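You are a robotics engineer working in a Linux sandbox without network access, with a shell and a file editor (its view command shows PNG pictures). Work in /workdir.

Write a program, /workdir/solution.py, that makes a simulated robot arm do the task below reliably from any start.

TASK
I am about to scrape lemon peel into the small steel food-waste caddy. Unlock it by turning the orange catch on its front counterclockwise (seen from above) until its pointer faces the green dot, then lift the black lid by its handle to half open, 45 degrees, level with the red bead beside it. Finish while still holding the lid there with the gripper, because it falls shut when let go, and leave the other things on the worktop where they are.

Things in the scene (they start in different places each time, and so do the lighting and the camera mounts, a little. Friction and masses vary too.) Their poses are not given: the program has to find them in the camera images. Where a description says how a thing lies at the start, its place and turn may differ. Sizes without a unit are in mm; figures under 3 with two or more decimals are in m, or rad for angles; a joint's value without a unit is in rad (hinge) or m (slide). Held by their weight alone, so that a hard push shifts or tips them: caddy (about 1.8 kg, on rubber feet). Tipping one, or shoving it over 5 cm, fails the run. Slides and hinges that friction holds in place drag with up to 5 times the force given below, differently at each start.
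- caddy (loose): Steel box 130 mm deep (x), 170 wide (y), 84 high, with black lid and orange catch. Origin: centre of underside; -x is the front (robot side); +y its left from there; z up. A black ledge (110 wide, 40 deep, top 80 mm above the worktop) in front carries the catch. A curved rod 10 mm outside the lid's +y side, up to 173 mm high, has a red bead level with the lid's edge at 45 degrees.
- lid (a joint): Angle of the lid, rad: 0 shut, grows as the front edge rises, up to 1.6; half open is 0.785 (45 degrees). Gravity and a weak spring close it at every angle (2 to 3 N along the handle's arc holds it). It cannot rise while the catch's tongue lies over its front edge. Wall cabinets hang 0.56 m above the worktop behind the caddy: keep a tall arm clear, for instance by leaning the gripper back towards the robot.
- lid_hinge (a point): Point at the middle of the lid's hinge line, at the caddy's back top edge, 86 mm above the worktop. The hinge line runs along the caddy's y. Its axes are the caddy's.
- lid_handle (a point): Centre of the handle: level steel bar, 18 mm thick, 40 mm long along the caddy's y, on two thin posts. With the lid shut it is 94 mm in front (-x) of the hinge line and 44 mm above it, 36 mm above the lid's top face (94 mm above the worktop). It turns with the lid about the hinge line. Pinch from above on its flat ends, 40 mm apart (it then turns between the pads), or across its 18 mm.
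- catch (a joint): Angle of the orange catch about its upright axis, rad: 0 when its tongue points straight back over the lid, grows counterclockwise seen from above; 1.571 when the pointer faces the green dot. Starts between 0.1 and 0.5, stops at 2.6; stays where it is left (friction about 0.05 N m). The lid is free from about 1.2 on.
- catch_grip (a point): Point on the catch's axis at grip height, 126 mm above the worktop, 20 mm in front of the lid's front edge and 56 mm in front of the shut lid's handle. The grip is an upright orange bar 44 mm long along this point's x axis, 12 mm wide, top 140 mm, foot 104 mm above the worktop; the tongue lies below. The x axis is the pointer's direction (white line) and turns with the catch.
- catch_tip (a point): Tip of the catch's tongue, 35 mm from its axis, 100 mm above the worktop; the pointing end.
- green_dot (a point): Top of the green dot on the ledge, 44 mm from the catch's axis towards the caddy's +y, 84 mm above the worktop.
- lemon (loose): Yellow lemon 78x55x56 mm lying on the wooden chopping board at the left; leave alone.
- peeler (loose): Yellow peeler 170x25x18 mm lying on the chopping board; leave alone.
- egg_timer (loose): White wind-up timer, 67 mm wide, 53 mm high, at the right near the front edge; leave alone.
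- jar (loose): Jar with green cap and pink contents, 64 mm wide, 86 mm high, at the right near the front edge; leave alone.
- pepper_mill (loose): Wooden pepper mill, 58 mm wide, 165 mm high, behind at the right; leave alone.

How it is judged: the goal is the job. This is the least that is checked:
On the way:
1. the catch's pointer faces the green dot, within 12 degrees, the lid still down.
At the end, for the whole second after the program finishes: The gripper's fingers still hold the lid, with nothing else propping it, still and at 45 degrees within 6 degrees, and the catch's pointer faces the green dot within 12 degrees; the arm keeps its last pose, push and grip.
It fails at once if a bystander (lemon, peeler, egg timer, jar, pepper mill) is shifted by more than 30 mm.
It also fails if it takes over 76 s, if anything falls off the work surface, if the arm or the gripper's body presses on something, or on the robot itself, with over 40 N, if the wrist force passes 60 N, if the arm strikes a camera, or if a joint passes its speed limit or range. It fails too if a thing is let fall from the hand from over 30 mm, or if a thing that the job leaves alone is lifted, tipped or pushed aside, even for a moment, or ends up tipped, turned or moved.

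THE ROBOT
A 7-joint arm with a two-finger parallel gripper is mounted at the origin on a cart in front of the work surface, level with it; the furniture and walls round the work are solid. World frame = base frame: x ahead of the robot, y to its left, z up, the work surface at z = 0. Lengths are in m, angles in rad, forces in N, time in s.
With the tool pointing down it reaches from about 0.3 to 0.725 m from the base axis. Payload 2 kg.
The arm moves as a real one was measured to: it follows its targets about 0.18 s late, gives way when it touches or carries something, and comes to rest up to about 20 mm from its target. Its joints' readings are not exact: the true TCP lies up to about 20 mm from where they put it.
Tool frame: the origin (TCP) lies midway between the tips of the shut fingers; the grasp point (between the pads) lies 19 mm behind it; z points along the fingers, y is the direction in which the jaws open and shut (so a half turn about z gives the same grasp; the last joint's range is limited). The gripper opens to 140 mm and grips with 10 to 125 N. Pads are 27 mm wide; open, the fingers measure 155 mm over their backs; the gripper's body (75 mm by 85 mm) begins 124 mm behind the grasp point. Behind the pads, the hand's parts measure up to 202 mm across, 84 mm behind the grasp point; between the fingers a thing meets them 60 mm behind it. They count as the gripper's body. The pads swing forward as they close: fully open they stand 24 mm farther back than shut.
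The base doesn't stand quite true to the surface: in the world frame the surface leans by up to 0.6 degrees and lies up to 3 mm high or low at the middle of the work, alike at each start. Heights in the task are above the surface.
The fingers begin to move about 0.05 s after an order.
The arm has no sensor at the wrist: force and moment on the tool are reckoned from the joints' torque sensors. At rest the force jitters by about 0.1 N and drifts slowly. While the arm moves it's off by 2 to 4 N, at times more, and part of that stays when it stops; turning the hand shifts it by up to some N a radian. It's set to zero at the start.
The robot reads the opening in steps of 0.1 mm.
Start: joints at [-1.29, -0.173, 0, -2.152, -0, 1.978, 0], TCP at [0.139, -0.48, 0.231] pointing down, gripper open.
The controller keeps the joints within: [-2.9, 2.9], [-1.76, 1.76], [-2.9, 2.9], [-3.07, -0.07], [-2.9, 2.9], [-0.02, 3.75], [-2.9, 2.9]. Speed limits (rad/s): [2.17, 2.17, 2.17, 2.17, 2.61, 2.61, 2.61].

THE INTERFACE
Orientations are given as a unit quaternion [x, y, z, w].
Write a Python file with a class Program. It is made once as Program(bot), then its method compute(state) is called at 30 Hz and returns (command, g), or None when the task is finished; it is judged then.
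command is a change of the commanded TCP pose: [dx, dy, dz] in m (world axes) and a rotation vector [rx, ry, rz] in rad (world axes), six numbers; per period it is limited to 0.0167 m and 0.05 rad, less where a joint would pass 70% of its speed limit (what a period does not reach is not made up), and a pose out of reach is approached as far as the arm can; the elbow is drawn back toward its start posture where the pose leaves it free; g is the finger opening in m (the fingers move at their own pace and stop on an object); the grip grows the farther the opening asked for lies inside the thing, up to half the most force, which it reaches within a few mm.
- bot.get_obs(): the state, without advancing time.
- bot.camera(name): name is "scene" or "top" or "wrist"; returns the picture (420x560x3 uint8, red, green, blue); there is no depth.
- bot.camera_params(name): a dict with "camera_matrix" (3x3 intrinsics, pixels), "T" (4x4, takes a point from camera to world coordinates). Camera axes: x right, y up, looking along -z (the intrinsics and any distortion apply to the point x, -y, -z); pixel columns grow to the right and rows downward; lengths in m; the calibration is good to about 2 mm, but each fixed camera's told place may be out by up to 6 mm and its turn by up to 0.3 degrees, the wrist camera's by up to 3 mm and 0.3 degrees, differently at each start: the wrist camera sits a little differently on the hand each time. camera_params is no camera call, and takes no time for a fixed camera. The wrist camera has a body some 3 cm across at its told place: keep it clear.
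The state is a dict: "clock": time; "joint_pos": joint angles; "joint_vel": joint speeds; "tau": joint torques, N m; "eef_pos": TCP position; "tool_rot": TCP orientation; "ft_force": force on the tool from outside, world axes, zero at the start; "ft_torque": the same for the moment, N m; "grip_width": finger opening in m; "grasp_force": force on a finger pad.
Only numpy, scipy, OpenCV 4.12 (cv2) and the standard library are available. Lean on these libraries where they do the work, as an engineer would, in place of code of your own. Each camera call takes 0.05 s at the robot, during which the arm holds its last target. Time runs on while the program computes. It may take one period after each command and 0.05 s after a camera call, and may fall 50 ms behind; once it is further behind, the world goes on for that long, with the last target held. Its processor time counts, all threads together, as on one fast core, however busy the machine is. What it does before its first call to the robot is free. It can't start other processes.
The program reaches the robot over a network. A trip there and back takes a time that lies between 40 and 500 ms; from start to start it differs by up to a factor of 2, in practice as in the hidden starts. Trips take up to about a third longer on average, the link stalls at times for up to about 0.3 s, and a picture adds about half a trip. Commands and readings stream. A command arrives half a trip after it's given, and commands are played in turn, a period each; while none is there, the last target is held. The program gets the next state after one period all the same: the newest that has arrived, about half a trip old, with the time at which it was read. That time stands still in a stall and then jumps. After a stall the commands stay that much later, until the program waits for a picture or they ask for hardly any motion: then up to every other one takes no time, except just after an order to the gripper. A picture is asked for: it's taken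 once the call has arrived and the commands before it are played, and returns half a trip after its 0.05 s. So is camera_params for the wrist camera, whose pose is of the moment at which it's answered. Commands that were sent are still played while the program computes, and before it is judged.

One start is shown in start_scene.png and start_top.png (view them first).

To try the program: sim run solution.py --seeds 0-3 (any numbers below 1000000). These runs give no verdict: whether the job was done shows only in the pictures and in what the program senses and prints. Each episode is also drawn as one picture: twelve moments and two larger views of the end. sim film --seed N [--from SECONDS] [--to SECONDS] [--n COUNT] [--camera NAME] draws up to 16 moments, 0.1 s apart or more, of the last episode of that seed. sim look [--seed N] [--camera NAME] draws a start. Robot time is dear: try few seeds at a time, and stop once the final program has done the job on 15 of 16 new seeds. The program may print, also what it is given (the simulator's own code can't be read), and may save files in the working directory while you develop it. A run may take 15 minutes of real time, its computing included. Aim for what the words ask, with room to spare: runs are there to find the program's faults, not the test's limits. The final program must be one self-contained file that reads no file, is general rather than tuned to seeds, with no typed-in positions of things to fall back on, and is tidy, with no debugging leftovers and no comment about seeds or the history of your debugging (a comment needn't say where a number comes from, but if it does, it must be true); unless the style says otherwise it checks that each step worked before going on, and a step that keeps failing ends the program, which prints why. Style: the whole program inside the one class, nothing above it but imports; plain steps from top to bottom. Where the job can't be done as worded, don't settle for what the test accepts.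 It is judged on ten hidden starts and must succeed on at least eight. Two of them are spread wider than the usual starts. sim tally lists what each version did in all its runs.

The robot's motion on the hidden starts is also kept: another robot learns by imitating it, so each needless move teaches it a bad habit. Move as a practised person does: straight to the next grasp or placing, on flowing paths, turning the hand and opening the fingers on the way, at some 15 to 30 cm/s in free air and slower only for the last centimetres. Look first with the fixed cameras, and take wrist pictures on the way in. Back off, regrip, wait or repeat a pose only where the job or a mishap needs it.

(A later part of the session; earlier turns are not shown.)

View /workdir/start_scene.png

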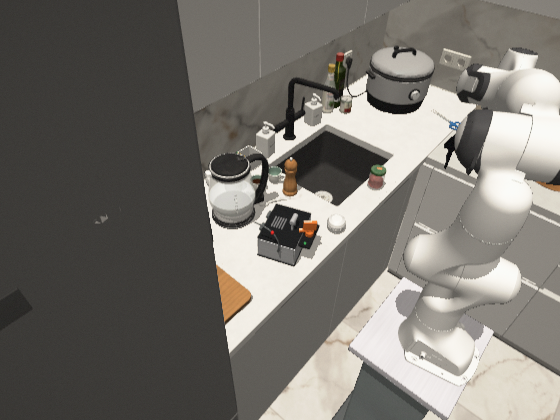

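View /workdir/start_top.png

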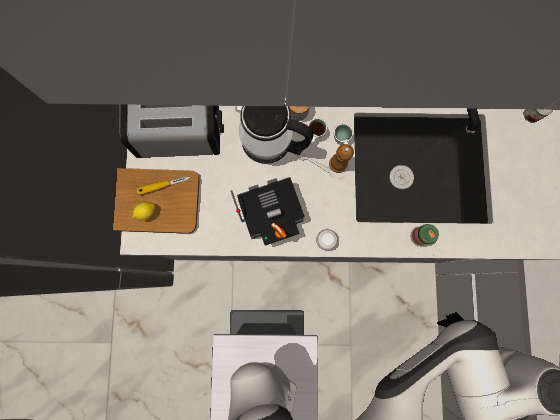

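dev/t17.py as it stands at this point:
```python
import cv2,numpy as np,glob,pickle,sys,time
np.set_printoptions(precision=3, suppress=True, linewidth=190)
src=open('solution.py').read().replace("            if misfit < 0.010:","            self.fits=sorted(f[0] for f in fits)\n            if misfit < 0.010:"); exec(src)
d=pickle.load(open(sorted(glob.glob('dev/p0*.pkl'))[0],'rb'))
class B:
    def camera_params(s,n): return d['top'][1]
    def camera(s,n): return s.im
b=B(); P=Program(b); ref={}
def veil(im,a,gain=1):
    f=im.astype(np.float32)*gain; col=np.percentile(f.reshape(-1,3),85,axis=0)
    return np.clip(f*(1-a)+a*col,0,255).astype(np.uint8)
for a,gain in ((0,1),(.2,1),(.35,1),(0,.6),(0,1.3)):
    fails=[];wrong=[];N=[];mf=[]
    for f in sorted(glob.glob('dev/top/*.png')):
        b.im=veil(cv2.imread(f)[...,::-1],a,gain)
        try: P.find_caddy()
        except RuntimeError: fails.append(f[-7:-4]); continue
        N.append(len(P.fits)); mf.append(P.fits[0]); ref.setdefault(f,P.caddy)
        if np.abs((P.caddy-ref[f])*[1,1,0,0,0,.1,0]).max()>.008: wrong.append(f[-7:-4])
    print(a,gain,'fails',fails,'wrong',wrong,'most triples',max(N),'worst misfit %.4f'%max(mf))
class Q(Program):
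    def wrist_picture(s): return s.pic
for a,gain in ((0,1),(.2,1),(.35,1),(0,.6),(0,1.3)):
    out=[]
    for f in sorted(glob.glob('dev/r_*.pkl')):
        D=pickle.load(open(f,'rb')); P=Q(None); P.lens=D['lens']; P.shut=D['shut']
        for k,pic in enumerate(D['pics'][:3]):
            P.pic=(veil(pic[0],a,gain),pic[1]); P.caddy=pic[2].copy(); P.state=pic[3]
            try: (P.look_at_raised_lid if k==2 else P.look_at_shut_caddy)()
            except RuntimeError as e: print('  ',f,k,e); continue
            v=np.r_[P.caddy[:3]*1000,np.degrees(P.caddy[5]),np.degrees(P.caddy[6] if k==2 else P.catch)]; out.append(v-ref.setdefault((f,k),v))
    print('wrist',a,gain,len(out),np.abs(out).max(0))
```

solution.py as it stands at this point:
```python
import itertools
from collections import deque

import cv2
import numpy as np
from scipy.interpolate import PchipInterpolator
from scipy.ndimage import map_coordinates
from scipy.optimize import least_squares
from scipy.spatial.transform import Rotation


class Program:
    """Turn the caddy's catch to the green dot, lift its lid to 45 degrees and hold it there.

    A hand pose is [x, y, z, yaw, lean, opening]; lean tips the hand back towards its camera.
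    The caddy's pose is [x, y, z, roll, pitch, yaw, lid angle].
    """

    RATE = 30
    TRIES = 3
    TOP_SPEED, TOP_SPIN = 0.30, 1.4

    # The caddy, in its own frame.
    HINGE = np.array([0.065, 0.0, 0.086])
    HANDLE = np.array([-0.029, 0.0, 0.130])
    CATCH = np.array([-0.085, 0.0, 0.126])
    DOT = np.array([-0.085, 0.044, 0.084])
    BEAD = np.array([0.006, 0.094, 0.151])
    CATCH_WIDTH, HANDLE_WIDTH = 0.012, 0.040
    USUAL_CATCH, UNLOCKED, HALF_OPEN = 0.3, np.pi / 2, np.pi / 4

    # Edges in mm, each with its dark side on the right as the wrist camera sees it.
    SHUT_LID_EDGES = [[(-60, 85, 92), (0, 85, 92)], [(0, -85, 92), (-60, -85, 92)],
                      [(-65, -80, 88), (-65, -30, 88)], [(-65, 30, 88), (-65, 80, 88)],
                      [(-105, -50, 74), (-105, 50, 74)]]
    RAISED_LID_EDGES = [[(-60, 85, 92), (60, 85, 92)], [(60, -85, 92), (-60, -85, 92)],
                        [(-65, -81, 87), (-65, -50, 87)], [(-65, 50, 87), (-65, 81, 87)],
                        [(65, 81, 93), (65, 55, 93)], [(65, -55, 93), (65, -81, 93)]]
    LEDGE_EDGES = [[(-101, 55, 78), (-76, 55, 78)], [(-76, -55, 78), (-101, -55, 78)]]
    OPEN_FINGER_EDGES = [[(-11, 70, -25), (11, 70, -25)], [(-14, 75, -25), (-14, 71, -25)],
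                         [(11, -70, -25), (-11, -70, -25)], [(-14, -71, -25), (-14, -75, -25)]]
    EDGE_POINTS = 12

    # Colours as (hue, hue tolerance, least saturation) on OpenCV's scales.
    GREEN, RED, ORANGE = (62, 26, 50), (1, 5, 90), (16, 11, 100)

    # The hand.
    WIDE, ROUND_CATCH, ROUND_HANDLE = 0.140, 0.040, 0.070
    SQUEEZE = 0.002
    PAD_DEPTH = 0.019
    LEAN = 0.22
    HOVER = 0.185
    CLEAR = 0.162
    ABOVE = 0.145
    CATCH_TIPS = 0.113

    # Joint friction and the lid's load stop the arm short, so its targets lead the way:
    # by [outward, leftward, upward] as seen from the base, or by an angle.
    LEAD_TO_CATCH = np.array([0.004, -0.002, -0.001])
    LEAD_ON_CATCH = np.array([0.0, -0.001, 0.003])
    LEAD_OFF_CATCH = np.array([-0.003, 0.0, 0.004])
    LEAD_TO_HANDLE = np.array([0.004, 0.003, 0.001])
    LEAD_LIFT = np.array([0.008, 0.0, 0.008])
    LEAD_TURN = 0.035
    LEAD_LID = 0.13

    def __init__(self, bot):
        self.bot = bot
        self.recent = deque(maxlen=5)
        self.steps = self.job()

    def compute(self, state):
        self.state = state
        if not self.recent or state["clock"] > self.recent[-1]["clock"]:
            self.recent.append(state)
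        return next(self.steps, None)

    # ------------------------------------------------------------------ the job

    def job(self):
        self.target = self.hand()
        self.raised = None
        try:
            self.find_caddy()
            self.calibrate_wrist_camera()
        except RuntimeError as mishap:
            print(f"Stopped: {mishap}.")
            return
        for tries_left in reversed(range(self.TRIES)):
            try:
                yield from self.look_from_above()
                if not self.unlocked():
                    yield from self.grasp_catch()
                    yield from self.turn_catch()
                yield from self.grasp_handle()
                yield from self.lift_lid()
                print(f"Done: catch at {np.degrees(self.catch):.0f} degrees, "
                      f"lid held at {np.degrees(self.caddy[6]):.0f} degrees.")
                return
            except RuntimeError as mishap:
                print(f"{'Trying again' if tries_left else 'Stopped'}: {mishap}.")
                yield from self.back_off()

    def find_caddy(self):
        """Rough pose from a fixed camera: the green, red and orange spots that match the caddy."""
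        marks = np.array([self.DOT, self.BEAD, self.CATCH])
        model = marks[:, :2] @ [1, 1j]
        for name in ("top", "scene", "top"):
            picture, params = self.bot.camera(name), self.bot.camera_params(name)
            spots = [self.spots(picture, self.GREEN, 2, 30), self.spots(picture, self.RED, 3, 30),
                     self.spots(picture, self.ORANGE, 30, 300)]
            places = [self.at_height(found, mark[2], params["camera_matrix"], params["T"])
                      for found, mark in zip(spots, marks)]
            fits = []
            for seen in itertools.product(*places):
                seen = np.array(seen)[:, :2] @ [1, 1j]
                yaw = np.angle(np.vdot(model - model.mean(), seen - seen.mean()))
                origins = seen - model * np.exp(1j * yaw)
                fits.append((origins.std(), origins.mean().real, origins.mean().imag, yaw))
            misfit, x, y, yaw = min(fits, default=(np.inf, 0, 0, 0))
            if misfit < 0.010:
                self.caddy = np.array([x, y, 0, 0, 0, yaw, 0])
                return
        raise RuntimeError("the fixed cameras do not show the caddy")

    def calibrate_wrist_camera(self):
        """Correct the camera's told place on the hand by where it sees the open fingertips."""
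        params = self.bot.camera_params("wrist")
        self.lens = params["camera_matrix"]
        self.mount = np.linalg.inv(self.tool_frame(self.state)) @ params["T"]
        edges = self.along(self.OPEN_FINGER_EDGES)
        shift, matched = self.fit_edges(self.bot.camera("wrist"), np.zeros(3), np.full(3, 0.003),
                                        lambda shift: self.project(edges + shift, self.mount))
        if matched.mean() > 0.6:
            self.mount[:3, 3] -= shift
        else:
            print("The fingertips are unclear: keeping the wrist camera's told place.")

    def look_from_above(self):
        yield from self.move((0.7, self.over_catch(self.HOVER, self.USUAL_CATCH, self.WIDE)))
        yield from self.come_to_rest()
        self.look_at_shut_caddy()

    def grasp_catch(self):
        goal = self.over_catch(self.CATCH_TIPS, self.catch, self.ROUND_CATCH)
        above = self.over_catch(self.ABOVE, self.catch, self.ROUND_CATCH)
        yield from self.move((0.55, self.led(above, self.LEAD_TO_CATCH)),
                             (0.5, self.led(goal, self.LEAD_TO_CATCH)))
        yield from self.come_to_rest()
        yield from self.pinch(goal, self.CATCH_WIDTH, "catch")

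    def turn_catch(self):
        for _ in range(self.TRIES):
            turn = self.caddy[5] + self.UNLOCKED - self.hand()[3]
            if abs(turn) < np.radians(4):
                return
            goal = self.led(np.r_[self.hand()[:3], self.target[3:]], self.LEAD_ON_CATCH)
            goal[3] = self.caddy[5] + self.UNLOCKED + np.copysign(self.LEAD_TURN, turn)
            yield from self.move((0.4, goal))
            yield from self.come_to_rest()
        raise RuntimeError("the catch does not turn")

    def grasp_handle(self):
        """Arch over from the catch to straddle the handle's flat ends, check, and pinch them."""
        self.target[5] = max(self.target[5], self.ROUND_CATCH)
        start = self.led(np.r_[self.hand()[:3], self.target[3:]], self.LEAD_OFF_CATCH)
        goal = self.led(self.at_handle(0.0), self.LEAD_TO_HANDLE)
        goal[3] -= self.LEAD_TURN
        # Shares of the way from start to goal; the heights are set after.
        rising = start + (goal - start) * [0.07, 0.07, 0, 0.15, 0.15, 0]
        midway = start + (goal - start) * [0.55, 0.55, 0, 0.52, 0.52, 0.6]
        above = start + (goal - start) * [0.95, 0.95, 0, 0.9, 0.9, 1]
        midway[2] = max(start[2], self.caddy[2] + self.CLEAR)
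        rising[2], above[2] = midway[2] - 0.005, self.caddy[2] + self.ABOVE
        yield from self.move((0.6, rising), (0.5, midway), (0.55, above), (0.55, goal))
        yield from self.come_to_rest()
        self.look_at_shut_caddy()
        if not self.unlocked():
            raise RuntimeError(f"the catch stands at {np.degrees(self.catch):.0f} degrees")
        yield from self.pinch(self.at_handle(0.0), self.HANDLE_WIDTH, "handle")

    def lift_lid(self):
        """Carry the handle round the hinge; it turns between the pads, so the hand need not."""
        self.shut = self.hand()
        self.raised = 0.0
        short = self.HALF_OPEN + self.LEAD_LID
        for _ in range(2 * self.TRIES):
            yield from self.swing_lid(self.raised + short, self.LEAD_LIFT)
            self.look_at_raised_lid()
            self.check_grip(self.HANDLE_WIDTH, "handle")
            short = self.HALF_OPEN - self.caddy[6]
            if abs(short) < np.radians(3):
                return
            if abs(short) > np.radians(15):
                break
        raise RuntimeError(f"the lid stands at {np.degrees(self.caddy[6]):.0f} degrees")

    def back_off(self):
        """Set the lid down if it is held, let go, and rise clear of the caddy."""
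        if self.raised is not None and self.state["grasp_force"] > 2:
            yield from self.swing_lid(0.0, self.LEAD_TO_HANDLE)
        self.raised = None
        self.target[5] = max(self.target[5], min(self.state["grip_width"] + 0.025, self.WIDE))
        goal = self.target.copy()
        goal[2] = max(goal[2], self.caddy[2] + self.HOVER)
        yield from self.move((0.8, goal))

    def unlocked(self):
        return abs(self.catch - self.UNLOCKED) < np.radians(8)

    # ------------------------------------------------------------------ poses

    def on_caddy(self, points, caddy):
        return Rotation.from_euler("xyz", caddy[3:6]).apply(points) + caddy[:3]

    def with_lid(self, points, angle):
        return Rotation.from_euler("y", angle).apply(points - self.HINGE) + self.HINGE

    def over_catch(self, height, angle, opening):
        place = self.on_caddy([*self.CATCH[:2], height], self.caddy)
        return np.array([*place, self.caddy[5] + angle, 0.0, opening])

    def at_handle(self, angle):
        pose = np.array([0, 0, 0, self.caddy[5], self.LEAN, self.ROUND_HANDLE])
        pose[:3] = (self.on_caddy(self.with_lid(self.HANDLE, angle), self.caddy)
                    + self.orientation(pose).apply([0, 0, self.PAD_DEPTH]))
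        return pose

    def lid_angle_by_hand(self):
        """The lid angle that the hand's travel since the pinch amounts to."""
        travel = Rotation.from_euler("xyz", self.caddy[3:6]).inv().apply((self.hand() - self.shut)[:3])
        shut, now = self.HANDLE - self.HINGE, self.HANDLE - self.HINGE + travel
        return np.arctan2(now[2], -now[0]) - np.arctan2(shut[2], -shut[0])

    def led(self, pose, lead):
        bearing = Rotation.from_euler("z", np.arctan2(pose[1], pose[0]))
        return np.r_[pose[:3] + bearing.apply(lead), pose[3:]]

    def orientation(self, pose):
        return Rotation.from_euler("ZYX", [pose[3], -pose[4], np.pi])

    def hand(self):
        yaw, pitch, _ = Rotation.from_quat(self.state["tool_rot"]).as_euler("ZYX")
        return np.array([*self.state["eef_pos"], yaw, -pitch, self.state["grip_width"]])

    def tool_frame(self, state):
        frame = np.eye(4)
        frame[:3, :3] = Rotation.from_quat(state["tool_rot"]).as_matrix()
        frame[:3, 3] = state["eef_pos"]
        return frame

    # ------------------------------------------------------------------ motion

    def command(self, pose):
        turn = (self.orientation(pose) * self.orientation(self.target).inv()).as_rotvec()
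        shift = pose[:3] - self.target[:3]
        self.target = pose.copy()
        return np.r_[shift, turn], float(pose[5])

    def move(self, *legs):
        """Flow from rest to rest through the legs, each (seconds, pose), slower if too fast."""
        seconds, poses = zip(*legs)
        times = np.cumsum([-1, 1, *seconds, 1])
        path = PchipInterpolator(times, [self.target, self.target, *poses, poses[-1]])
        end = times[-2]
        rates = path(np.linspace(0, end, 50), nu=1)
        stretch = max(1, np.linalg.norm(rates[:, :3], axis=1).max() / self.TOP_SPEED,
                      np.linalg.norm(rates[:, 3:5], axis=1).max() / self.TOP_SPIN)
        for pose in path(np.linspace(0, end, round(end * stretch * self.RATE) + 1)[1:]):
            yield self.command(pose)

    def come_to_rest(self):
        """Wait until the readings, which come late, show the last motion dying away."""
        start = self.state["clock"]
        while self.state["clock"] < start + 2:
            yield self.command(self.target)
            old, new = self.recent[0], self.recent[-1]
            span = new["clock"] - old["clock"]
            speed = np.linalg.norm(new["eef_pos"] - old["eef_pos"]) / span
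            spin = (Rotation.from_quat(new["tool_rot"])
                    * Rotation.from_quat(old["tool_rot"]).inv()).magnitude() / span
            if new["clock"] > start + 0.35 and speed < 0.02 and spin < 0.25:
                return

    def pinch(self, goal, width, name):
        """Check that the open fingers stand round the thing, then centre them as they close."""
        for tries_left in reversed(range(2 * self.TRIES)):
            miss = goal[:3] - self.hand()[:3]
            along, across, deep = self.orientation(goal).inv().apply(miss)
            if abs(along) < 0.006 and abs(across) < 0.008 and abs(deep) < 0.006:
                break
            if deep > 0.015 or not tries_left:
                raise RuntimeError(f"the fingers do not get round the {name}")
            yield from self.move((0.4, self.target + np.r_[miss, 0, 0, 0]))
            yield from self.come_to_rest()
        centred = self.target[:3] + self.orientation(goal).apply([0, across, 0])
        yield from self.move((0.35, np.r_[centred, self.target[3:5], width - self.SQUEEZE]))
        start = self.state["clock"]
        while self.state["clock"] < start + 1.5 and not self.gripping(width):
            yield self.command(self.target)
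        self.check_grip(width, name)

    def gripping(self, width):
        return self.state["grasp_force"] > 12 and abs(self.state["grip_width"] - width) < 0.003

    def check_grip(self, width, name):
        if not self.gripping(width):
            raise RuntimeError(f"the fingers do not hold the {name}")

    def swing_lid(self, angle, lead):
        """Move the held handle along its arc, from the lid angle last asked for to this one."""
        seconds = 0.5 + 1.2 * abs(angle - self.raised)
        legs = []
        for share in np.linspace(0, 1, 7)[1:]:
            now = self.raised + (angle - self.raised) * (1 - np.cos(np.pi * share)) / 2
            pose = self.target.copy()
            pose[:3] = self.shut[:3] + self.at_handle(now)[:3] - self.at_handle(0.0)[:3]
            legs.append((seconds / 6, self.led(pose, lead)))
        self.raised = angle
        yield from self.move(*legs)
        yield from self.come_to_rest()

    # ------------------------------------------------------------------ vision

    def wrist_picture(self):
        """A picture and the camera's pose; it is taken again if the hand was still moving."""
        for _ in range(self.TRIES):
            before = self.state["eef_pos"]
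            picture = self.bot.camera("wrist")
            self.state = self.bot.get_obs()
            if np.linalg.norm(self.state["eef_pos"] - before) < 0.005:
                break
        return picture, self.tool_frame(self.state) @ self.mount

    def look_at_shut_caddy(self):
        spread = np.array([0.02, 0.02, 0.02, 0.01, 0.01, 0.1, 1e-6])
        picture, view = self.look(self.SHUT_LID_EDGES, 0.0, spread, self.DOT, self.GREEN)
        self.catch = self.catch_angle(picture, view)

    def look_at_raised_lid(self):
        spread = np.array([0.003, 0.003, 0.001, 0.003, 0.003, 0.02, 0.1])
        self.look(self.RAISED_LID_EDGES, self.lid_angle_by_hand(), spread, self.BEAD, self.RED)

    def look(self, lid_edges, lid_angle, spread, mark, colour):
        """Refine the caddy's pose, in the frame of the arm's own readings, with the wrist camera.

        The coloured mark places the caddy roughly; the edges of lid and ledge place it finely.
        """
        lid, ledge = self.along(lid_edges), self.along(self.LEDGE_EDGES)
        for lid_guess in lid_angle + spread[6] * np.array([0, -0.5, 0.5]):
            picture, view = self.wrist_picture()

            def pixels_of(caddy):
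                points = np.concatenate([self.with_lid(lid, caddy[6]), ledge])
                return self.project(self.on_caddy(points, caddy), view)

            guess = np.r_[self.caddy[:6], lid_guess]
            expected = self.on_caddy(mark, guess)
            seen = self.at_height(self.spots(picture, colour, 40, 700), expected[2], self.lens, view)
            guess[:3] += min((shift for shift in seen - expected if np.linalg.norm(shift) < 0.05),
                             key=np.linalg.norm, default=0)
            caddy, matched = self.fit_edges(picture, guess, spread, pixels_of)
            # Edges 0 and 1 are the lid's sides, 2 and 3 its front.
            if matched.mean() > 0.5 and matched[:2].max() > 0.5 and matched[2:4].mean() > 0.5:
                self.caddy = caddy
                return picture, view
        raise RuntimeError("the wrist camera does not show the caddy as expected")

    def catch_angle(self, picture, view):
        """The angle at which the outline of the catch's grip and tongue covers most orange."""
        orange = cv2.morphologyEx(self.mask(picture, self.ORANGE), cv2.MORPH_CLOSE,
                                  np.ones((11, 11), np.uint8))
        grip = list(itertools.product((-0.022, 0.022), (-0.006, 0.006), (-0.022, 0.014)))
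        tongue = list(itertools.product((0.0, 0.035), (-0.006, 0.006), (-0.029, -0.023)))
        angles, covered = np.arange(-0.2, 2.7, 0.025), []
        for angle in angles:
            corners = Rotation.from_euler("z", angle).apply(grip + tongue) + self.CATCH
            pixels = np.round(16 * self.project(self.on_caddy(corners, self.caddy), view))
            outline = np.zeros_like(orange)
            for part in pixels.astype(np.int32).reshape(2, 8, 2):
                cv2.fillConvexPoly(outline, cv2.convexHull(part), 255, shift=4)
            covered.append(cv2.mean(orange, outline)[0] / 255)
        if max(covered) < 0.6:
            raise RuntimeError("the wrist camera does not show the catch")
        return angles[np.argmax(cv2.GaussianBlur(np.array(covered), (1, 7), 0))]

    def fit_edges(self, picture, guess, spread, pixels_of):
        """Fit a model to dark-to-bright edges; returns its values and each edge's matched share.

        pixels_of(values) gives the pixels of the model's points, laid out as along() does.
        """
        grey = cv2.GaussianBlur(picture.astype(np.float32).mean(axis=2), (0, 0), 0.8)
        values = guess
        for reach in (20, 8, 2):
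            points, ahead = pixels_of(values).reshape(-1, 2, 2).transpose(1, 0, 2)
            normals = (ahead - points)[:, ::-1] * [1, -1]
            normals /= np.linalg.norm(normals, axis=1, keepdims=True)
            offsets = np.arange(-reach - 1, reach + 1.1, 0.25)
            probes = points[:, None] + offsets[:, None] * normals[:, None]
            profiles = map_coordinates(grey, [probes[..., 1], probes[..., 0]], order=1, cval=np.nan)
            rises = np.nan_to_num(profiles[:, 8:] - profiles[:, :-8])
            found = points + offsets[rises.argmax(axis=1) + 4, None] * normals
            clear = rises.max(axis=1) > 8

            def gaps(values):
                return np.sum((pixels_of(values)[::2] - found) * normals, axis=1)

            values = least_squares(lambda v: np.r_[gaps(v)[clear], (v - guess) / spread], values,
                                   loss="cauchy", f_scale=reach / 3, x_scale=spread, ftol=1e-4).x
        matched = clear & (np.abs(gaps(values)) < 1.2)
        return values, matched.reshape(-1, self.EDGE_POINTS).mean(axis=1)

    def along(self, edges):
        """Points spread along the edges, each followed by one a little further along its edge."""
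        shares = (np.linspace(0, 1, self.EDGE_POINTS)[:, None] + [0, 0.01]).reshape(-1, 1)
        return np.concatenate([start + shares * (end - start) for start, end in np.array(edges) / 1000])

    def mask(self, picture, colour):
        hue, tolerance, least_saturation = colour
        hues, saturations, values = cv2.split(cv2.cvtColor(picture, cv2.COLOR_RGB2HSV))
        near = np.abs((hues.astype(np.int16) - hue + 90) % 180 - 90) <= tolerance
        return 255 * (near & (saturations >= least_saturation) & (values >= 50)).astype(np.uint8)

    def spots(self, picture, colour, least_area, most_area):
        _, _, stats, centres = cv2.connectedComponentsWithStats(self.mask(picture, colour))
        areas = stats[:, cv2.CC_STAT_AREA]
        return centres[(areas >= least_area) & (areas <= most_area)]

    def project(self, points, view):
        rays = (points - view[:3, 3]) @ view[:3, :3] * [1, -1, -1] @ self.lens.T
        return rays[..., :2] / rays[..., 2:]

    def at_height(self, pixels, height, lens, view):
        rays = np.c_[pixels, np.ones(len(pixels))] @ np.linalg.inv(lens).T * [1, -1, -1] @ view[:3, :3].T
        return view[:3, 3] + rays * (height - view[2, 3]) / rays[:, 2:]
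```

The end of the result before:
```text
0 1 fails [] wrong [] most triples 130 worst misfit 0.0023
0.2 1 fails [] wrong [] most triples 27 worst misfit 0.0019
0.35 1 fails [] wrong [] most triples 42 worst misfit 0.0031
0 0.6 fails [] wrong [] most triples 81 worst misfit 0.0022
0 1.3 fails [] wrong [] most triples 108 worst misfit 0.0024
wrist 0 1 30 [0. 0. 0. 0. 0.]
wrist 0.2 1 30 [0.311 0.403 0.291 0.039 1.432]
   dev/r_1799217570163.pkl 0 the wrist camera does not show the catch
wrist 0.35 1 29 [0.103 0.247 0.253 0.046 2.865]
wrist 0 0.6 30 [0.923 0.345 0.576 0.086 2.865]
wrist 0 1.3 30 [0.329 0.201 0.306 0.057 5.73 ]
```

```bash
cd /workdir; sed -i 's/(16, 11, 100)/(19, 14, 85)/' solution.py; python3 dev/t17.py; cat solution.py
```

```text
0 1 fails [] wrong [] most triples 144 worst misfit 0.0023
0.2 1 fails [] wrong [] most triples 36 worst misfit 0.0020
0.35 1 fails [] wrong [] most triples 105 worst misfit 0.0022
0 0.6 fails [] wrong [] most triples 108 worst misfit 0.0021
0 1.3 fails [] wrong [] most triples 140 worst misfit 0.0023
wrist 0 1 30 [0. 0. 0. 0. 0.]
wrist 0.2 1 30 [0.311 0.403 0.291 0.039 1.432]
wrist 0.35 1 30 [0.924 0.392 0.549 0.072 1.432]
wrist 0 0.6 30 [0.923 0.345 0.576 0.086 2.865]
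wrist 0 1.3 30 [0.329 0.201 0.306 0.057 7.162]
import itertools
from collections import deque

import cv2
import numpy as np
from scipy.interpolate import PchipInterpolator
from scipy.ndimage import map_coordinates
from scipy.optimize import least_squares
from scipy.spatial.transform import Rotation


class Program:
    """Turn the caddy's catch to the green dot, lift its lid to 45 degrees and hold it there.

    A hand pose is [x, y, z, yaw, lean, opening]; lean tips the hand back towards its camera.
    The caddy's pose is [x, y, z, roll, pitch, yaw, lid angle].
    """

    RATE = 30
    TRIES = 3
    TOP_SPEED, TOP_SPIN = 0.30, 1.4

    # The caddy, in its own frame.
    HINGE = np.array([0.065, 0.0, 0.086])
    HANDLE = np.array([-0.029, 0.0, 0.130])
    CATCH = np.array([-0.085, 0.0, 0.126])
    DOT = np.array([-0.085, 0.044, 0.084])
    BEAD = np.array([0.006, 0.094, 0.151])
    CATCH_WIDTH, HANDLE_WIDTH = 0.012, 0.040
    USUAL_CATCH, UNLOCKED, HALF_OPEN = 0.3, np.pi / 2, np.pi / 4

    # Edges in mm, each with its dark side on the right as the wrist camera sees it.
    SHUT_LID_EDGES = [[(-60, 85, 92), (0, 85, 92)], [(0, -85, 92), (-60, -85, 92)],
                      [(-65, -80, 88), (-65, -30, 88)], [(-65, 30, 88), (-65, 80, 88)],
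                      [(-105, -50, 74), (-105, 50, 74)]]
    RAISED_LID_EDGES = [[(-60, 85, 92), (60, 85, 92)], [(60, -85, 92), (-60, -85, 92)],
                        [(-65, -81, 87), (-65, -50, 87)], [(-65, 50, 87), (-65, 81, 87)],
                        [(65, 81, 93), (65, 55, 93)], [(65, -55, 93), (65, -81, 93)]]
    LEDGE_EDGES = [[(-101, 55, 78), (-76, 55, 78)], [(-76, -55, 78), (-101, -55, 78)]]
    OPEN_FINGER_EDGES = [[(-11, 70, -25), (11, 70, -25)], [(-14, 75, -25), (-14, 71, -25)],
                         [(11, -70, -25), (-11, -70, -25)], [(-14, -71, -25), (-14, -75, -25)]]
    EDGE_POINTS = 12

    # Colours as (hue, hue tolerance, least saturation) on OpenCV's scales.
    GREEN, RED, ORANGE = (62, 26, 50), (1, 5, 90), (19, 14, 85)

    # The hand.
    WIDE, ROUND_CATCH, ROUND_HANDLE = 0.140, 0.040, 0.070
    SQUEEZE = 0.002
    PAD_DEPTH = 0.019
    LEAN = 0.22
    HOVER = 0.185
    CLEAR = 0.162
    ABOVE = 0.145
    CATCH_TIPS = 0.113

    # Joint friction and the lid's load stop the arm short, so its targets lead the way:
    # by [outward, leftward, upward] as seen from the base, or by an angle.
    LEAD_TO_CATCH = np.array([0.004, -0.002, -0.001])
    LEAD_ON_CATCH = np.array([0.0, -0.001, 0.003])
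    LEAD_OFF_CATCH = np.array([-0.003, 0.0, 0.004])
    LEAD_TO_HANDLE = np.array([0.004, 0.003, 0.001])
    LEAD_LIFT = np.array([0.008, 0.0, 0.008])
    LEAD_TURN = 0.035
    LEAD_LID = 0.13

    def __init__(self, bot):
        self.bot = bot
        self.recent = deque(maxlen=5)
        self.steps = self.job()

    def compute(self, state):
        self.state = state
        if not self.recent or state["clock"] > self.recent[-1]["clock"]:
            self.recent.append(state)
        return next(self.steps, None)

    # ------------------------------------------------------------------ the job

    def job(self):
        self.target = self.hand()
        self.raised = None
        try:
            self.find_caddy()
            self.calibrate_wrist_camera()
        except RuntimeError as mishap:
            print(f"Stopped: {mishap}.")
            return
        for tries_left in reversed(range(self.TRIES)):
            try:
                yield from self.look_from_above()
                if not self.unlocked():
                    yield from self.grasp_catch()
                    yield from self.turn_catch()
                yield from self.grasp_handle()
                yield from self.lift_lid()
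                print(f"Done: catch at {np.degrees(self.catch):.0f} degrees, "
                      f"lid held at {np.degrees(self.caddy[6]):.0f} degrees.")
                return
            except RuntimeError as mishap:
                print(f"{'Trying again' if tries_left else 'Stopped'}: {mishap}.")
                yield from self.back_off()

    def find_caddy(self):
        """Rough pose from a fixed camera: the green, red and orange spots that match the caddy."""
        marks = np.array([self.DOT, self.BEAD, self.CATCH])
        model = marks[:, :2] @ [1, 1j]
        for name in ("top", "scene", "top"):
            picture, params = self.bot.camera(name), self.bot.camera_params(name)
            spots = [self.spots(picture, self.GREEN, 2, 30), self.spots(picture, self.RED, 3, 30),
                     self.spots(picture, self.ORANGE, 30, 300)]
            places = [self.at_height(found, mark[2], params["camera_matrix"], params["T"])
                      for found, mark in zip(spots, marks)]
            fits = []
            for seen in itertools.product(*places):
                seen = np.array(seen)[:, :2] @ [1, 1j]
                yaw = np.angle(np.vdot(model - model.mean(), seen - seen.mean()))
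                origins = seen - model * np.exp(1j * yaw)
                fits.append((origins.std(), origins.mean().real, origins.mean().imag, yaw))
            misfit, x, y, yaw = min(fits, default=(np.inf, 0, 0, 0))
            if misfit < 0.010:
                self.caddy = np.array([x, y, 0, 0, 0, yaw, 0])
                return
        raise RuntimeError("the fixed cameras do not show the caddy")

    def calibrate_wrist_camera(self):
        """Correct the camera's told place on the hand by where it sees the open fingertips."""
        params = self.bot.camera_params("wrist")
        self.lens = params["camera_matrix"]
        self.mount = np.linalg.inv(self.tool_frame(self.state)) @ params["T"]
        edges = self.along(self.OPEN_FINGER_EDGES)
        shift, matched = self.fit_edges(self.bot.camera("wrist"), np.zeros(3), np.full(3, 0.003),
                                        lambda shift: self.project(edges + shift, self.mount))
        if matched.mean() > 0.6:
            self.mount[:3, 3] -= shift
        else:
            print("The fingertips are unclear: keeping the wrist camera's told place.")

    def look_from_above(self):
        yield from self.move((0.7, self.over_catch(self.HOVER, self.USUAL_CATCH, self.WIDE)))
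        yield from self.come_to_rest()
        self.look_at_shut_caddy()

    def grasp_catch(self):
        goal = self.over_catch(self.CATCH_TIPS, self.catch, self.ROUND_CATCH)
        above = self.over_catch(self.ABOVE, self.catch, self.ROUND_CATCH)
        yield from self.move((0.55, self.led(above, self.LEAD_TO_CATCH)),
                             (0.5, self.led(goal, self.LEAD_TO_CATCH)))
        yield from self.come_to_rest()
        yield from self.pinch(goal, self.CATCH_WIDTH, "catch")

    def turn_catch(self):
        for _ in range(self.TRIES):
            turn = self.caddy[5] + self.UNLOCKED - self.hand()[3]
            if abs(turn) < np.radians(4):
                return
            goal = self.led(np.r_[self.hand()[:3], self.target[3:]], self.LEAD_ON_CATCH)
            goal[3] = self.caddy[5] + self.UNLOCKED + np.copysign(self.LEAD_TURN, turn)
            yield from self.move((0.4, goal))
            yield from self.come_to_rest()
        raise RuntimeError("the catch does not turn")

    def grasp_handle(self):
        """Arch over from the catch to straddle the handle's flat ends, check, and pinch them."""
        self.target[5] = max(self.target[5], self.ROUND_CATCH)
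        start = self.led(np.r_[self.hand()[:3], self.target[3:]], self.LEAD_OFF_CATCH)
        goal = self.led(self.at_handle(0.0), self.LEAD_TO_HANDLE)
        goal[3] -= self.LEAD_TURN
        # Shares of the way from start to goal; the heights are set after.
        rising = start + (goal - start) * [0.07, 0.07, 0, 0.15, 0.15, 0]
        midway = start + (goal - start) * [0.55, 0.55, 0, 0.52, 0.52, 0.6]
        above = start + (goal - start) * [0.95, 0.95, 0, 0.9, 0.9, 1]
        midway[2] = max(start[2], self.caddy[2] + self.CLEAR)
        rising[2], above[2] = midway[2] - 0.005, self.caddy[2] + self.ABOVE
        yield from self.move((0.6, rising), (0.5, midway), (0.55, above), (0.55, goal))
        yield from self.come_to_rest()
        self.look_at_shut_caddy()
        if not self.unlocked():
            raise RuntimeError(f"the catch stands at {np.degrees(self.catch):.0f} degrees")
        yield from self.pinch(self.at_handle(0.0), self.HANDLE_WIDTH, "handle")

    def lift_lid(self):
        """Carry the handle round the hinge; it turns between the pads, so the hand need not."""
        self.shut = self.hand()
        self.raised = 0.0
        short = self.HALF_OPEN + self.LEAD_LID
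        for _ in range(2 * self.TRIES):
            yield from self.swing_lid(self.raised + short, self.LEAD_LIFT)
            self.look_at_raised_lid()
            self.check_grip(self.HANDLE_WIDTH, "handle")
            short = self.HALF_OPEN - self.caddy[6]
            if abs(short) < np.radians(3):
                return
            if abs(short) > np.radians(15):
                break
        raise RuntimeError(f"the lid stands at {np.degrees(self.caddy[6]):.0f} degrees")

    def back_off(self):
        """Set the lid down if it is held, let go, and rise clear of the caddy."""
        if self.raised is not None and self.state["grasp_force"] > 2:
            yield from self.swing_lid(0.0, self.LEAD_TO_HANDLE)
        self.raised = None
        self.target[5] = max(self.target[5], min(self.state["grip_width"] + 0.025, self.WIDE))
        goal = self.target.copy()
        goal[2] = max(goal[2], self.caddy[2] + self.HOVER)
        yield from self.move((0.8, goal))

    def unlocked(self):
        return abs(self.catch - self.UNLOCKED) < np.radians(8)

    # ------------------------------------------------------------------ poses

    def on_caddy(self, points, caddy):
        return Rotation.from_euler("xyz", caddy[3:6]).apply(points) + caddy[:3]

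    def with_lid(self, points, angle):
        return Rotation.from_euler("y", angle).apply(points - self.HINGE) + self.HINGE

    def over_catch(self, height, angle, opening):
        place = self.on_caddy([*self.CATCH[:2], height], self.caddy)
        return np.array([*place, self.caddy[5] + angle, 0.0, opening])

    def at_handle(self, angle):
        pose = np.array([0, 0, 0, self.caddy[5], self.LEAN, self.ROUND_HANDLE])
        pose[:3] = (self.on_caddy(self.with_lid(self.HANDLE, angle), self.caddy)
                    + self.orientation(pose).apply([0, 0, self.PAD_DEPTH]))
        return pose

    def lid_angle_by_hand(self):
        """The lid angle that the hand's travel since the pinch amounts to."""
        travel = Rotation.from_euler("xyz", self.caddy[3:6]).inv().apply((self.hand() - self.shut)[:3])
        shut, now = self.HANDLE - self.HINGE, self.HANDLE - self.HINGE + travel
        return np.arctan2(now[2], -now[0]) - np.arctan2(shut[2], -shut[0])

    def led(self, pose, lead):
        bearing = Rotation.from_euler("z", np.arctan2(pose[1], pose[0]))
        return np.r_[pose[:3] + bearing.apply(lead), pose[3:]]

    def orientation(self, pose):
        return Rotation.from_euler("ZYX", [pose[3], -pose[4], np.pi])

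    def hand(self):
        yaw, pitch, _ = Rotation.from_quat(self.state["tool_rot"]).as_euler("ZYX")
        return np.array([*self.state["eef_pos"], yaw, -pitch, self.state["grip_width"]])

    def tool_frame(self, state):
        frame = np.eye(4)
        frame[:3, :3] = Rotation.from_quat(state["tool_rot"]).as_matrix()
        frame[:3, 3] = state["eef_pos"]
        return frame

    # ------------------------------------------------------------------ motion

    def command(self, pose):
        turn = (self.orientation(pose) * self.orientation(self.target).inv()).as_rotvec()
        shift = pose[:3] - self.target[:3]
        self.target = pose.copy()
        return np.r_[shift, turn], float(pose[5])

    def move(self, *legs):
        """Flow from rest to rest through the legs, each (seconds, pose), slower if too fast."""
        seconds, poses = zip(*legs)
        times = np.cumsum([-1, 1, *seconds, 1])
        path = PchipInterpolator(times, [self.target, self.target, *poses, poses[-1]])
        end = times[-2]
        rates = path(np.linspace(0, end, 50), nu=1)
        stretch = max(1, np.linalg.norm(rates[:, :3], axis=1).max() / self.TOP_SPEED,
                      np.linalg.norm(rates[:, 3:5], axis=1).max() / self.TOP_SPIN)
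        for pose in path(np.linspace(0, end, round(end * stretch * self.RATE) + 1)[1:]):
            yield self.command(pose)

    def come_to_rest(self):
        """Wait until the readings, which come late, show the last motion dying away."""
        start = self.state["clock"]
        while self.state["clock"] < start + 2:
            yield self.command(self.target)
            old, new = self.recent[0], self.recent[-1]
            span = new["clock"] - old["clock"]
            speed = np.linalg.norm(new["eef_pos"] - old["eef_pos"]) / span
            spin = (Rotation.from_quat(new["tool_rot"])
                    * Rotation.from_quat(old["tool_rot"]).inv()).magnitude() / span
            if new["clock"] > start + 0.35 and speed < 0.02 and spin < 0.25:
                return

    def pinch(self, goal, width, name):
        """Check that the open fingers stand round the thing, then centre them as they close."""
        for tries_left in reversed(range(2 * self.TRIES)):
            miss = goal[:3] - self.hand()[:3]
            along, across, deep = self.orientation(goal).inv().apply(miss)
            if abs(along) < 0.006 and abs(across) < 0.008 and abs(deep) < 0.006:
                break
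            if deep > 0.015 or not tries_left:
                raise RuntimeError(f"the fingers do not get round the {name}")
            yield from self.move((0.4, self.target + np.r_[miss, 0, 0, 0]))
            yield from self.come_to_rest()
        centred = self.target[:3] + self.orientation(goal).apply([0, across, 0])
        yield from self.move((0.35, np.r_[centred, self.target[3:5], width - self.SQUEEZE]))
        start = self.state["clock"]
        while self.state["clock"] < start + 1.5 and not self.gripping(width):
            yield self.command(self.target)
        self.check_grip(width, name)

    def gripping(self, width):
        return self.state["grasp_force"] > 12 and abs(self.state["grip_width"] - width) < 0.003

    def check_grip(self, width, name):
        if not self.gripping(width):
            raise RuntimeError(f"the fingers do not hold the {name}")

    def swing_lid(self, angle, lead):
        """Move the held handle along its arc, from the lid angle last asked for to this one."""
        seconds = 0.5 + 1.2 * abs(angle - self.raised)
        legs = []
        for share in np.linspace(0, 1, 7)[1:]:
            now = self.raised + (angle - self.raised) * (1 - np.cos(np.pi * share)) / 2
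            pose = self.target.copy()
            pose[:3] = self.shut[:3] + self.at_handle(now)[:3] - self.at_handle(0.0)[:3]
            legs.append((seconds / 6, self.led(pose, lead)))
        self.raised = angle
        yield from self.move(*legs)
        yield from self.come_to_rest()

    # ------------------------------------------------------------------ vision

    def wrist_picture(self):
        """A picture and the camera's pose; it is taken again if the hand was still moving."""
        for _ in range(self.TRIES):
            before = self.state["eef_pos"]
            picture = self.bot.camera("wrist")
            self.state = self.bot.get_obs()
            if np.linalg.norm(self.state["eef_pos"] - before) < 0.005:
                break
        return picture, self.tool_frame(self.state) @ self.mount

    def look_at_shut_caddy(self):
        spread = np.array([0.02, 0.02, 0.02, 0.01, 0.01, 0.1, 1e-6])
        picture, view = self.look(self.SHUT_LID_EDGES, 0.0, spread, self.DOT, self.GREEN)
        self.catch = self.catch_angle(picture, view)

    def look_at_raised_lid(self):
        spread = np.array([0.003, 0.003, 0.001, 0.003, 0.003, 0.02, 0.1])
        self.look(self.RAISED_LID_EDGES, self.lid_angle_by_hand(), spread, self.BEAD, self.RED)

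    def look(self, lid_edges, lid_angle, spread, mark, colour):
        """Refine the caddy's pose, in the frame of the arm's own readings, with the wrist camera.

        The coloured mark places the caddy roughly; the edges of lid and ledge place it finely.
        """
        lid, ledge = self.along(lid_edges), self.along(self.LEDGE_EDGES)
        for lid_guess in lid_angle + spread[6] * np.array([0, -0.5, 0.5]):
            picture, view = self.wrist_picture()

            def pixels_of(caddy):
                points = np.concatenate([self.with_lid(lid, caddy[6]), ledge])
                return self.project(self.on_caddy(points, caddy), view)

            guess = np.r_[self.caddy[:6], lid_guess]
            expected = self.on_caddy(mark, guess)
            seen = self.at_height(self.spots(picture, colour, 40, 700), expected[2], self.lens, view)
            guess[:3] += min((shift for shift in seen - expected if np.linalg.norm(shift) < 0.05),
                             key=np.linalg.norm, default=0)
            caddy, matched = self.fit_edges(picture, guess, spread, pixels_of)
            # Edges 0 and 1 are the lid's sides, 2 and 3 its front.
            if matched.mean() > 0.5 and matched[:2].max() > 0.5 and matched[2:4].mean() > 0.5:
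                self.caddy = caddy
                return picture, view
        raise RuntimeError("the wrist camera does not show the caddy as expected")

    def catch_angle(self, picture, view):
        """The angle at which the outline of the catch's grip and tongue covers most orange."""
        orange = cv2.morphologyEx(self.mask(picture, self.ORANGE), cv2.MORPH_CLOSE,
                                  np.ones((11, 11), np.uint8))
        grip = list(itertools.product((-0.022, 0.022), (-0.006, 0.006), (-0.022, 0.014)))
        tongue = list(itertools.product((0.0, 0.035), (-0.006, 0.006), (-0.029, -0.023)))
        angles, covered = np.arange(-0.2, 2.7, 0.025), []
        for angle in angles:
            corners = Rotation.from_euler("z", angle).apply(grip + tongue) + self.CATCH
            pixels = np.round(16 * self.project(self.on_caddy(corners, self.caddy), view))
            outline = np.zeros_like(orange)
            for part in pixels.astype(np.int32).reshape(2, 8, 2):
                cv2.fillConvexPoly(outline, cv2.convexHull(part), 255, shift=4)
            covered.append(cv2.mean(orange, outline)[0] / 255)
        if max(covered) < 0.6:
            raise RuntimeError("the wrist camera does not show the catch")
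        return angles[np.argmax(cv2.GaussianBlur(np.array(covered), (1, 7), 0))]

    def fit_edges(self, picture, guess, spread, pixels_of):
        """Fit a model to dark-to-bright edges; returns its values and each edge's matched share.

        pixels_of(values) gives the pixels of the model's points, laid out as along() does.
        """
        grey = cv2.GaussianBlur(picture.astype(np.float32).mean(axis=2), (0, 0), 0.8)
        values = guess
        for reach in (20, 8, 2):
            points, ahead = pixels_of(values).reshape(-1, 2, 2).transpose(1, 0, 2)
            normals = (ahead - points)[:, ::-1] * [1, -1]
            normals /= np.linalg.norm(normals, axis=1, keepdims=True)
            offsets = np.arange(-reach - 1, reach + 1.1, 0.25)
            probes = points[:, None] + offsets[:, None] * normals[:, None]
            profiles = map_coordinates(grey, [probes[..., 1], probes[..., 0]], order=1, cval=np.nan)
            rises = np.nan_to_num(profiles[:, 8:] - profiles[:, :-8])
            found = points + offsets[rises.argmax(axis=1) + 4, None] * normals
            clear = rises.max(axis=1) > 8

            def gaps(values):
                return np.sum((pixels_of(values)[::2] - found) * normals, axis=1)

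            values = least_squares(lambda v: np.r_[gaps(v)[clear], (v - guess) / spread], values,
                                   loss="cauchy", f_scale=reach / 3, x_scale=spread, ftol=1e-4).x
        matched = clear & (np.abs(gaps(values)) < 1.2)
        return values, matched.reshape(-1, self.EDGE_POINTS).mean(axis=1)

    def along(self, edges):
        """Points spread along the edges, each followed by one a little further along its edge."""
        shares = (np.linspace(0, 1, self.EDGE_POINTS)[:, None] + [0, 0.01]).reshape(-1, 1)
        return np.concatenate([start + shares * (end - start) for start, end in np.array(edges) / 1000])

    def mask(self, picture, colour):
        hue, tolerance, least_saturation = colour
        hues, saturations, values = cv2.split(cv2.cvtColor(picture, cv2.COLOR_RGB2HSV))
        near = np.abs((hues.astype(np.int16) - hue + 90) % 180 - 90) <= tolerance
        return 255 * (near & (saturations >= least_saturation) & (values >= 50)).astype(np.uint8)

    def spots(self, picture, colour, least_area, most_area):
        _, _, stats, centres = cv2.connectedComponentsWithStats(self.mask(picture, colour))
        areas = stats[:, cv2.CC_STAT_AREA]
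        return centres[(areas >= least_area) & (areas <= most_area)]

    def project(self, points, view):
        rays = (points - view[:3, 3]) @ view[:3, :3] * [1, -1, -1] @ self.lens.T
        return rays[..., :2] / rays[..., 2:]

    def at_height(self, pixels, height, lens, view):
        rays = np.c_[pixels, np.ones(len(pixels))] @ np.linalg.inv(lens).T * [1, -1, -1] @ view[:3, :3].T
        return view[:3, 3] + rays * (height - view[2, 3]) / rays[:, 2:]
```

```bash
cd /workdir; cat > dev/t18.py <<'E'
exec(open('dev/t17.py').read().split("for a,gain in")[0])
class Q(Program):
    def wrist_picture(s): return s.pic
rows=[]
for f in sorted(glob.glob('dev/r_*.pkl')):
    D=pickle.load(open(f,'rb')); P=Q(None); P.lens=D['lens']
    for k,pic in enumerate(D['pics'][:2]):
        v=[];ims=[]
        for a,g in ((0,1),(0,1.3),(0,.6),(.3,1)):
            P.pic=(veil(pic[0],a,g),pic[1]); P.caddy=pic[2].copy(); P.look_at_shut_caddy(); v.append(np.degrees(P.catch))
            u,w=P.project(P.on_caddy(P.CATCH,P.caddy),pic[1]).astype(int); m=cv2.morphologyEx(P.mask(P.pic[0],P.ORANGE),cv2.MORPH_CLOSE,np.ones((11,11),np.uint8))
            ims+=[P.pic[0][w-70:w+60,u-65:u+75,::-1],np.dstack([m]*3)[w-70:w+60,u-65:u+75]]
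        print(k,np.round(v,1))
        if np.ptp(v)>2.5: rows.append(np.hstack(ims))
cv2.imwrite('m.png',cv2.resize(np.vstack(rows),None,fx=1.5,fy=1.5))
E
python3 dev/t18.py
```

View /workdir/m.png

```text
0 [11.5 11.5 10.  10. ]
1 [91.7 91.7 90.2 90.2]
0 [20.1 20.1 17.2 18.6]
1 [91.7 84.5 91.7 91.7]
0 [21.5 22.9 21.5 21.5]
1 [90.2 91.7 91.7 91.7]
0 [24.4 22.9 24.4 21.5]
1 [90.2 90.2 91.7 90.2]
0 [14.3 14.3 14.3 14.3]
1 [90.2 90.2 90.2 90.2]
0 [22.9 22.9 21.5 22.9]
1 [91.7 91.7 91.7 91.7]
0 [15.8 15.8 14.3 15.8]
1 [91.7 90.2 91.7 91.7]
0 [20.1 20.1 18.6 18.6]
1 [91.7 91.7 91.7 91.7]
0 [12.9 12.9 11.5 12.9]
1 [91.7 91.7 91.7 91.7]
0 [12.9 14.3 12.9 12.9]
1 [91.7 91.7 91.7 91.7]
```

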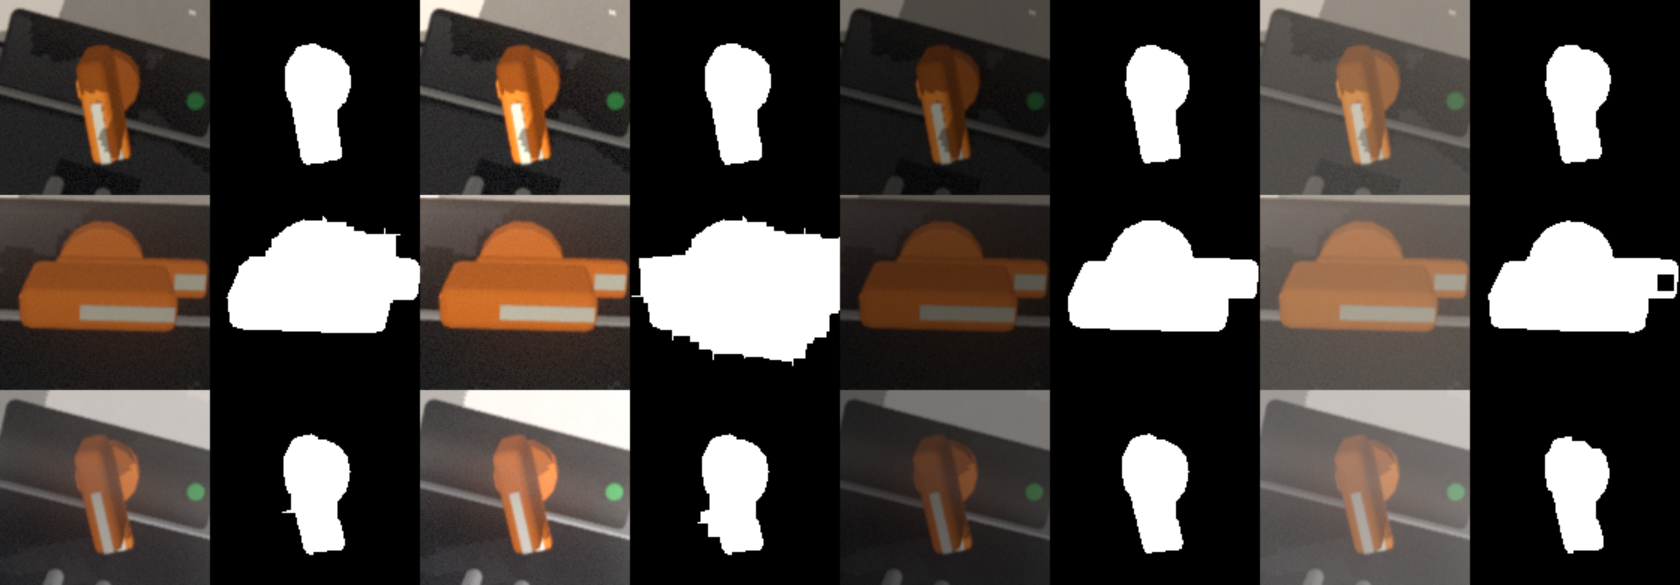

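```bash
cd /workdir; python3 - <<'E'
s=open('solution.py').read()
def rep(a,b):
    global s
    assert s.count(a)==1,a
    s=s.replace(a,b)
def between(a,b,new):
    global s
    i=s.index(a); j=s.index(b); s=s[:i]+new+s[j:]
between("    def catch_angle","    def fit_edges",'''    def catch_angle(self, picture, view):
        """The angle at which the outline of the catch's grip and tongue covers most orange."""
        # Red minus blue, closed over the white line and capped so that light and shade count alike.
        orange = cv2.morphologyEx(cv2.subtract(picture[..., 0], picture[..., 2]), cv2.MORPH_CLOSE,
                                  np.ones((11, 11), np.uint8))
        centre = self.project(self.on_caddy(self.CATCH, self.caddy), view)
        cap = 0.6 * np.median(cv2.getRectSubPix(orange, (11, 11), tuple(centre)))
        orange = np.minimum(orange, int(cap))
        grip = list(itertools.product((-0.022, 0.022), (-0.006, 0.006), (-0.022, 0.014)))
        tongue = list(itertools.product((0.0, 0.035), (-0.006, 0.006), (-0.029, -0.023)))
        angles, covered = np.arange(-0.2, 2.7, 0.02), []
        for angle in angles:
            corners = Rotation.from_euler("z", angle).apply(grip + tongue) + self.CATCH
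            pixels = np.round(16 * self.project(self.on_caddy(corners, self.caddy), view))
            outline = np.zeros_like(orange)
            for part in pixels.astype(np.int32).reshape(2, 8, 2):
                cv2.fillConvexPoly(outline, cv2.convexHull(part), 255, shift=4)
            covered.append(cv2.mean(orange, outline)[0])
        if cap < 20 or max(covered) < 0.7 * cap:
            raise RuntimeError("the wrist camera does not show the catch")
        return angles[np.argmax(gaussian_filter1d(covered, 2))]

''')
rep("import map_coordinates","import gaussian_filter1d, map_coordinates")
between("    def mask(self","    def project",'''    def spots(self, picture, colour, least_area, most_area):
        """Centres of the patches of this colour and size."""
        hue, tolerance, least_saturation = colour
        hues, saturations, values = cv2.split(cv2.cvtColor(picture, cv2.COLOR_RGB2HSV))
        near = np.abs((hues.astype(np.int16) - hue + 90) % 180 - 90) <= tolerance
        mask = near & (saturations >= least_saturation) & (values >= 50)
        _, _, stats, centres = cv2.connectedComponentsWithStats(mask.astype(np.uint8))
        areas = stats[:, cv2.CC_STAT_AREA]
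        return centres[(areas >= least_area) & (areas <= most_area)]

''')
rep('''(-0.2, 2.7, 0.02), []''','''(-0.2, 2.7, 0.02), []''')
rep('''        travel = Rotation.from_euler("xyz", self.caddy[3:6]).inv().apply((self.hand() - self.shut)[:3])
''','''        travel = Rotation.from_euler("z", -self.caddy[5]).apply((self.hand() - self.shut)[:3])
''')
rep('''        return np.concatenate([start + shares * (end - start) for start, end in np.array(edges) / 1000])''','''        return np.concatenate([a + shares * (b - a) for a, b in np.array(edges) / 1000])''')
rep('''        rays = np.c_[pixels, np.ones(len(pixels))] @ np.linalg.inv(lens).T * [1, -1, -1] @ view[:3, :3].T
''','''        """Where the pixels' rays meet the level plane at this height."""
        rays = np.c_[pixels, np.ones(len(pixels))] @ np.linalg.inv(lens).T
        rays = rays * [1, -1, -1] @ view[:3, :3].T
''')
between("    # The hand.\n","    # Joint friction",'''    # The hand.
    WIDE, ROUND_CATCH, ROUND_HANDLE = 0.140, 0.040, 0.070  # openings
    SQUEEZE = 0.002  # a light grip, in which the handle can turn
    PAD_DEPTH = 0.019
    LEAN = 0.22  # keeps the wrist out from under the wall cabinets

    # Heights of the fingertips above the worktop.
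    HOVER = 0.185  # for the first wrist picture
    CLEAR = 0.162  # passing over catch and handle
    ABOVE = 0.145  # lined up for the last descent
    CATCH_TIPS = 0.113  # holding the catch, clear of its tongue

''')
rep('''    def led(self, pose, lead):
''','''    def led(self, pose, lead):
        """The target that brings the arm to this pose."""
''')
rep('''        # Shares of the way from start to goal; the heights are set after.''','''        # Shares of the way from start to goal; the heights follow below.''')
open('solution.py','w').write(s)
E
sed -i 's/; m=cv2.morphologyEx.*$//; /ims+=/d; /rows.append/d; /imwrite/d' dev/t18.py; python3 dev/t18.py; python3 dev/t17.py
```

```text
0 [10.3 10.3 10.3 10.3]
1 [90.5 90.5 90.5 90.5]
0 [19.5 18.3 19.5 19.5]
1 [90.5 90.5 90.5 90.5]
0 [21.8 21.8 21.8 21.8]
1 [91.7 91.7 91.7 91.7]
0 [24.1 24.1 24.1 24.1]
1 [90.5 90.5 90.5 90.5]
0 [13.8 13.8 13.8 13.8]
1 [90.5 90.5 90.5 90.5]
0 [22.9 22.9 22.9 22.9]
1 [91.7 91.7 91.7 91.7]
0 [14.9 14.9 14.9 16. ]
1 [91.7 91.7 91.7 91.7]
0 [18.3 19.5 19.5 18.3]
1 [91.7 91.7 91.7 91.7]
0 [12.6 12.6 12.6 12.6]
1 [91.7 91.7 91.7 91.7]
0 [12.6 12.6 12.6 12.6]
1 [91.7 91.7 91.7 91.7]
0 1 fails [] wrong [] most triples 144 worst misfit 0.0023
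0.2 1 fails [] wrong [] most triples 36 worst misfit 0.0020
0.35 1 fails [] wrong [] most triples 105 worst misfit 0.0022
0 0.6 fails [] wrong [] most triples 108 worst misfit 0.0021
0 1.3 fails [] wrong [] most triples 140 worst misfit 0.0023
wrist 0 1 30 [0. 0. 0. 0. 0.]
wrist 0.2 1 30 [0.311 0.403 0.291 0.039 1.146]
wrist 0.35 1 30 [0.924 0.392 0.549 0.072 1.146]
wrist 0 0.6 30 [0.923 0.345 0.576 0.086 1.146]
wrist 0 1.3 30 [0.329 0.201 0.323 0.068 1.146]
```

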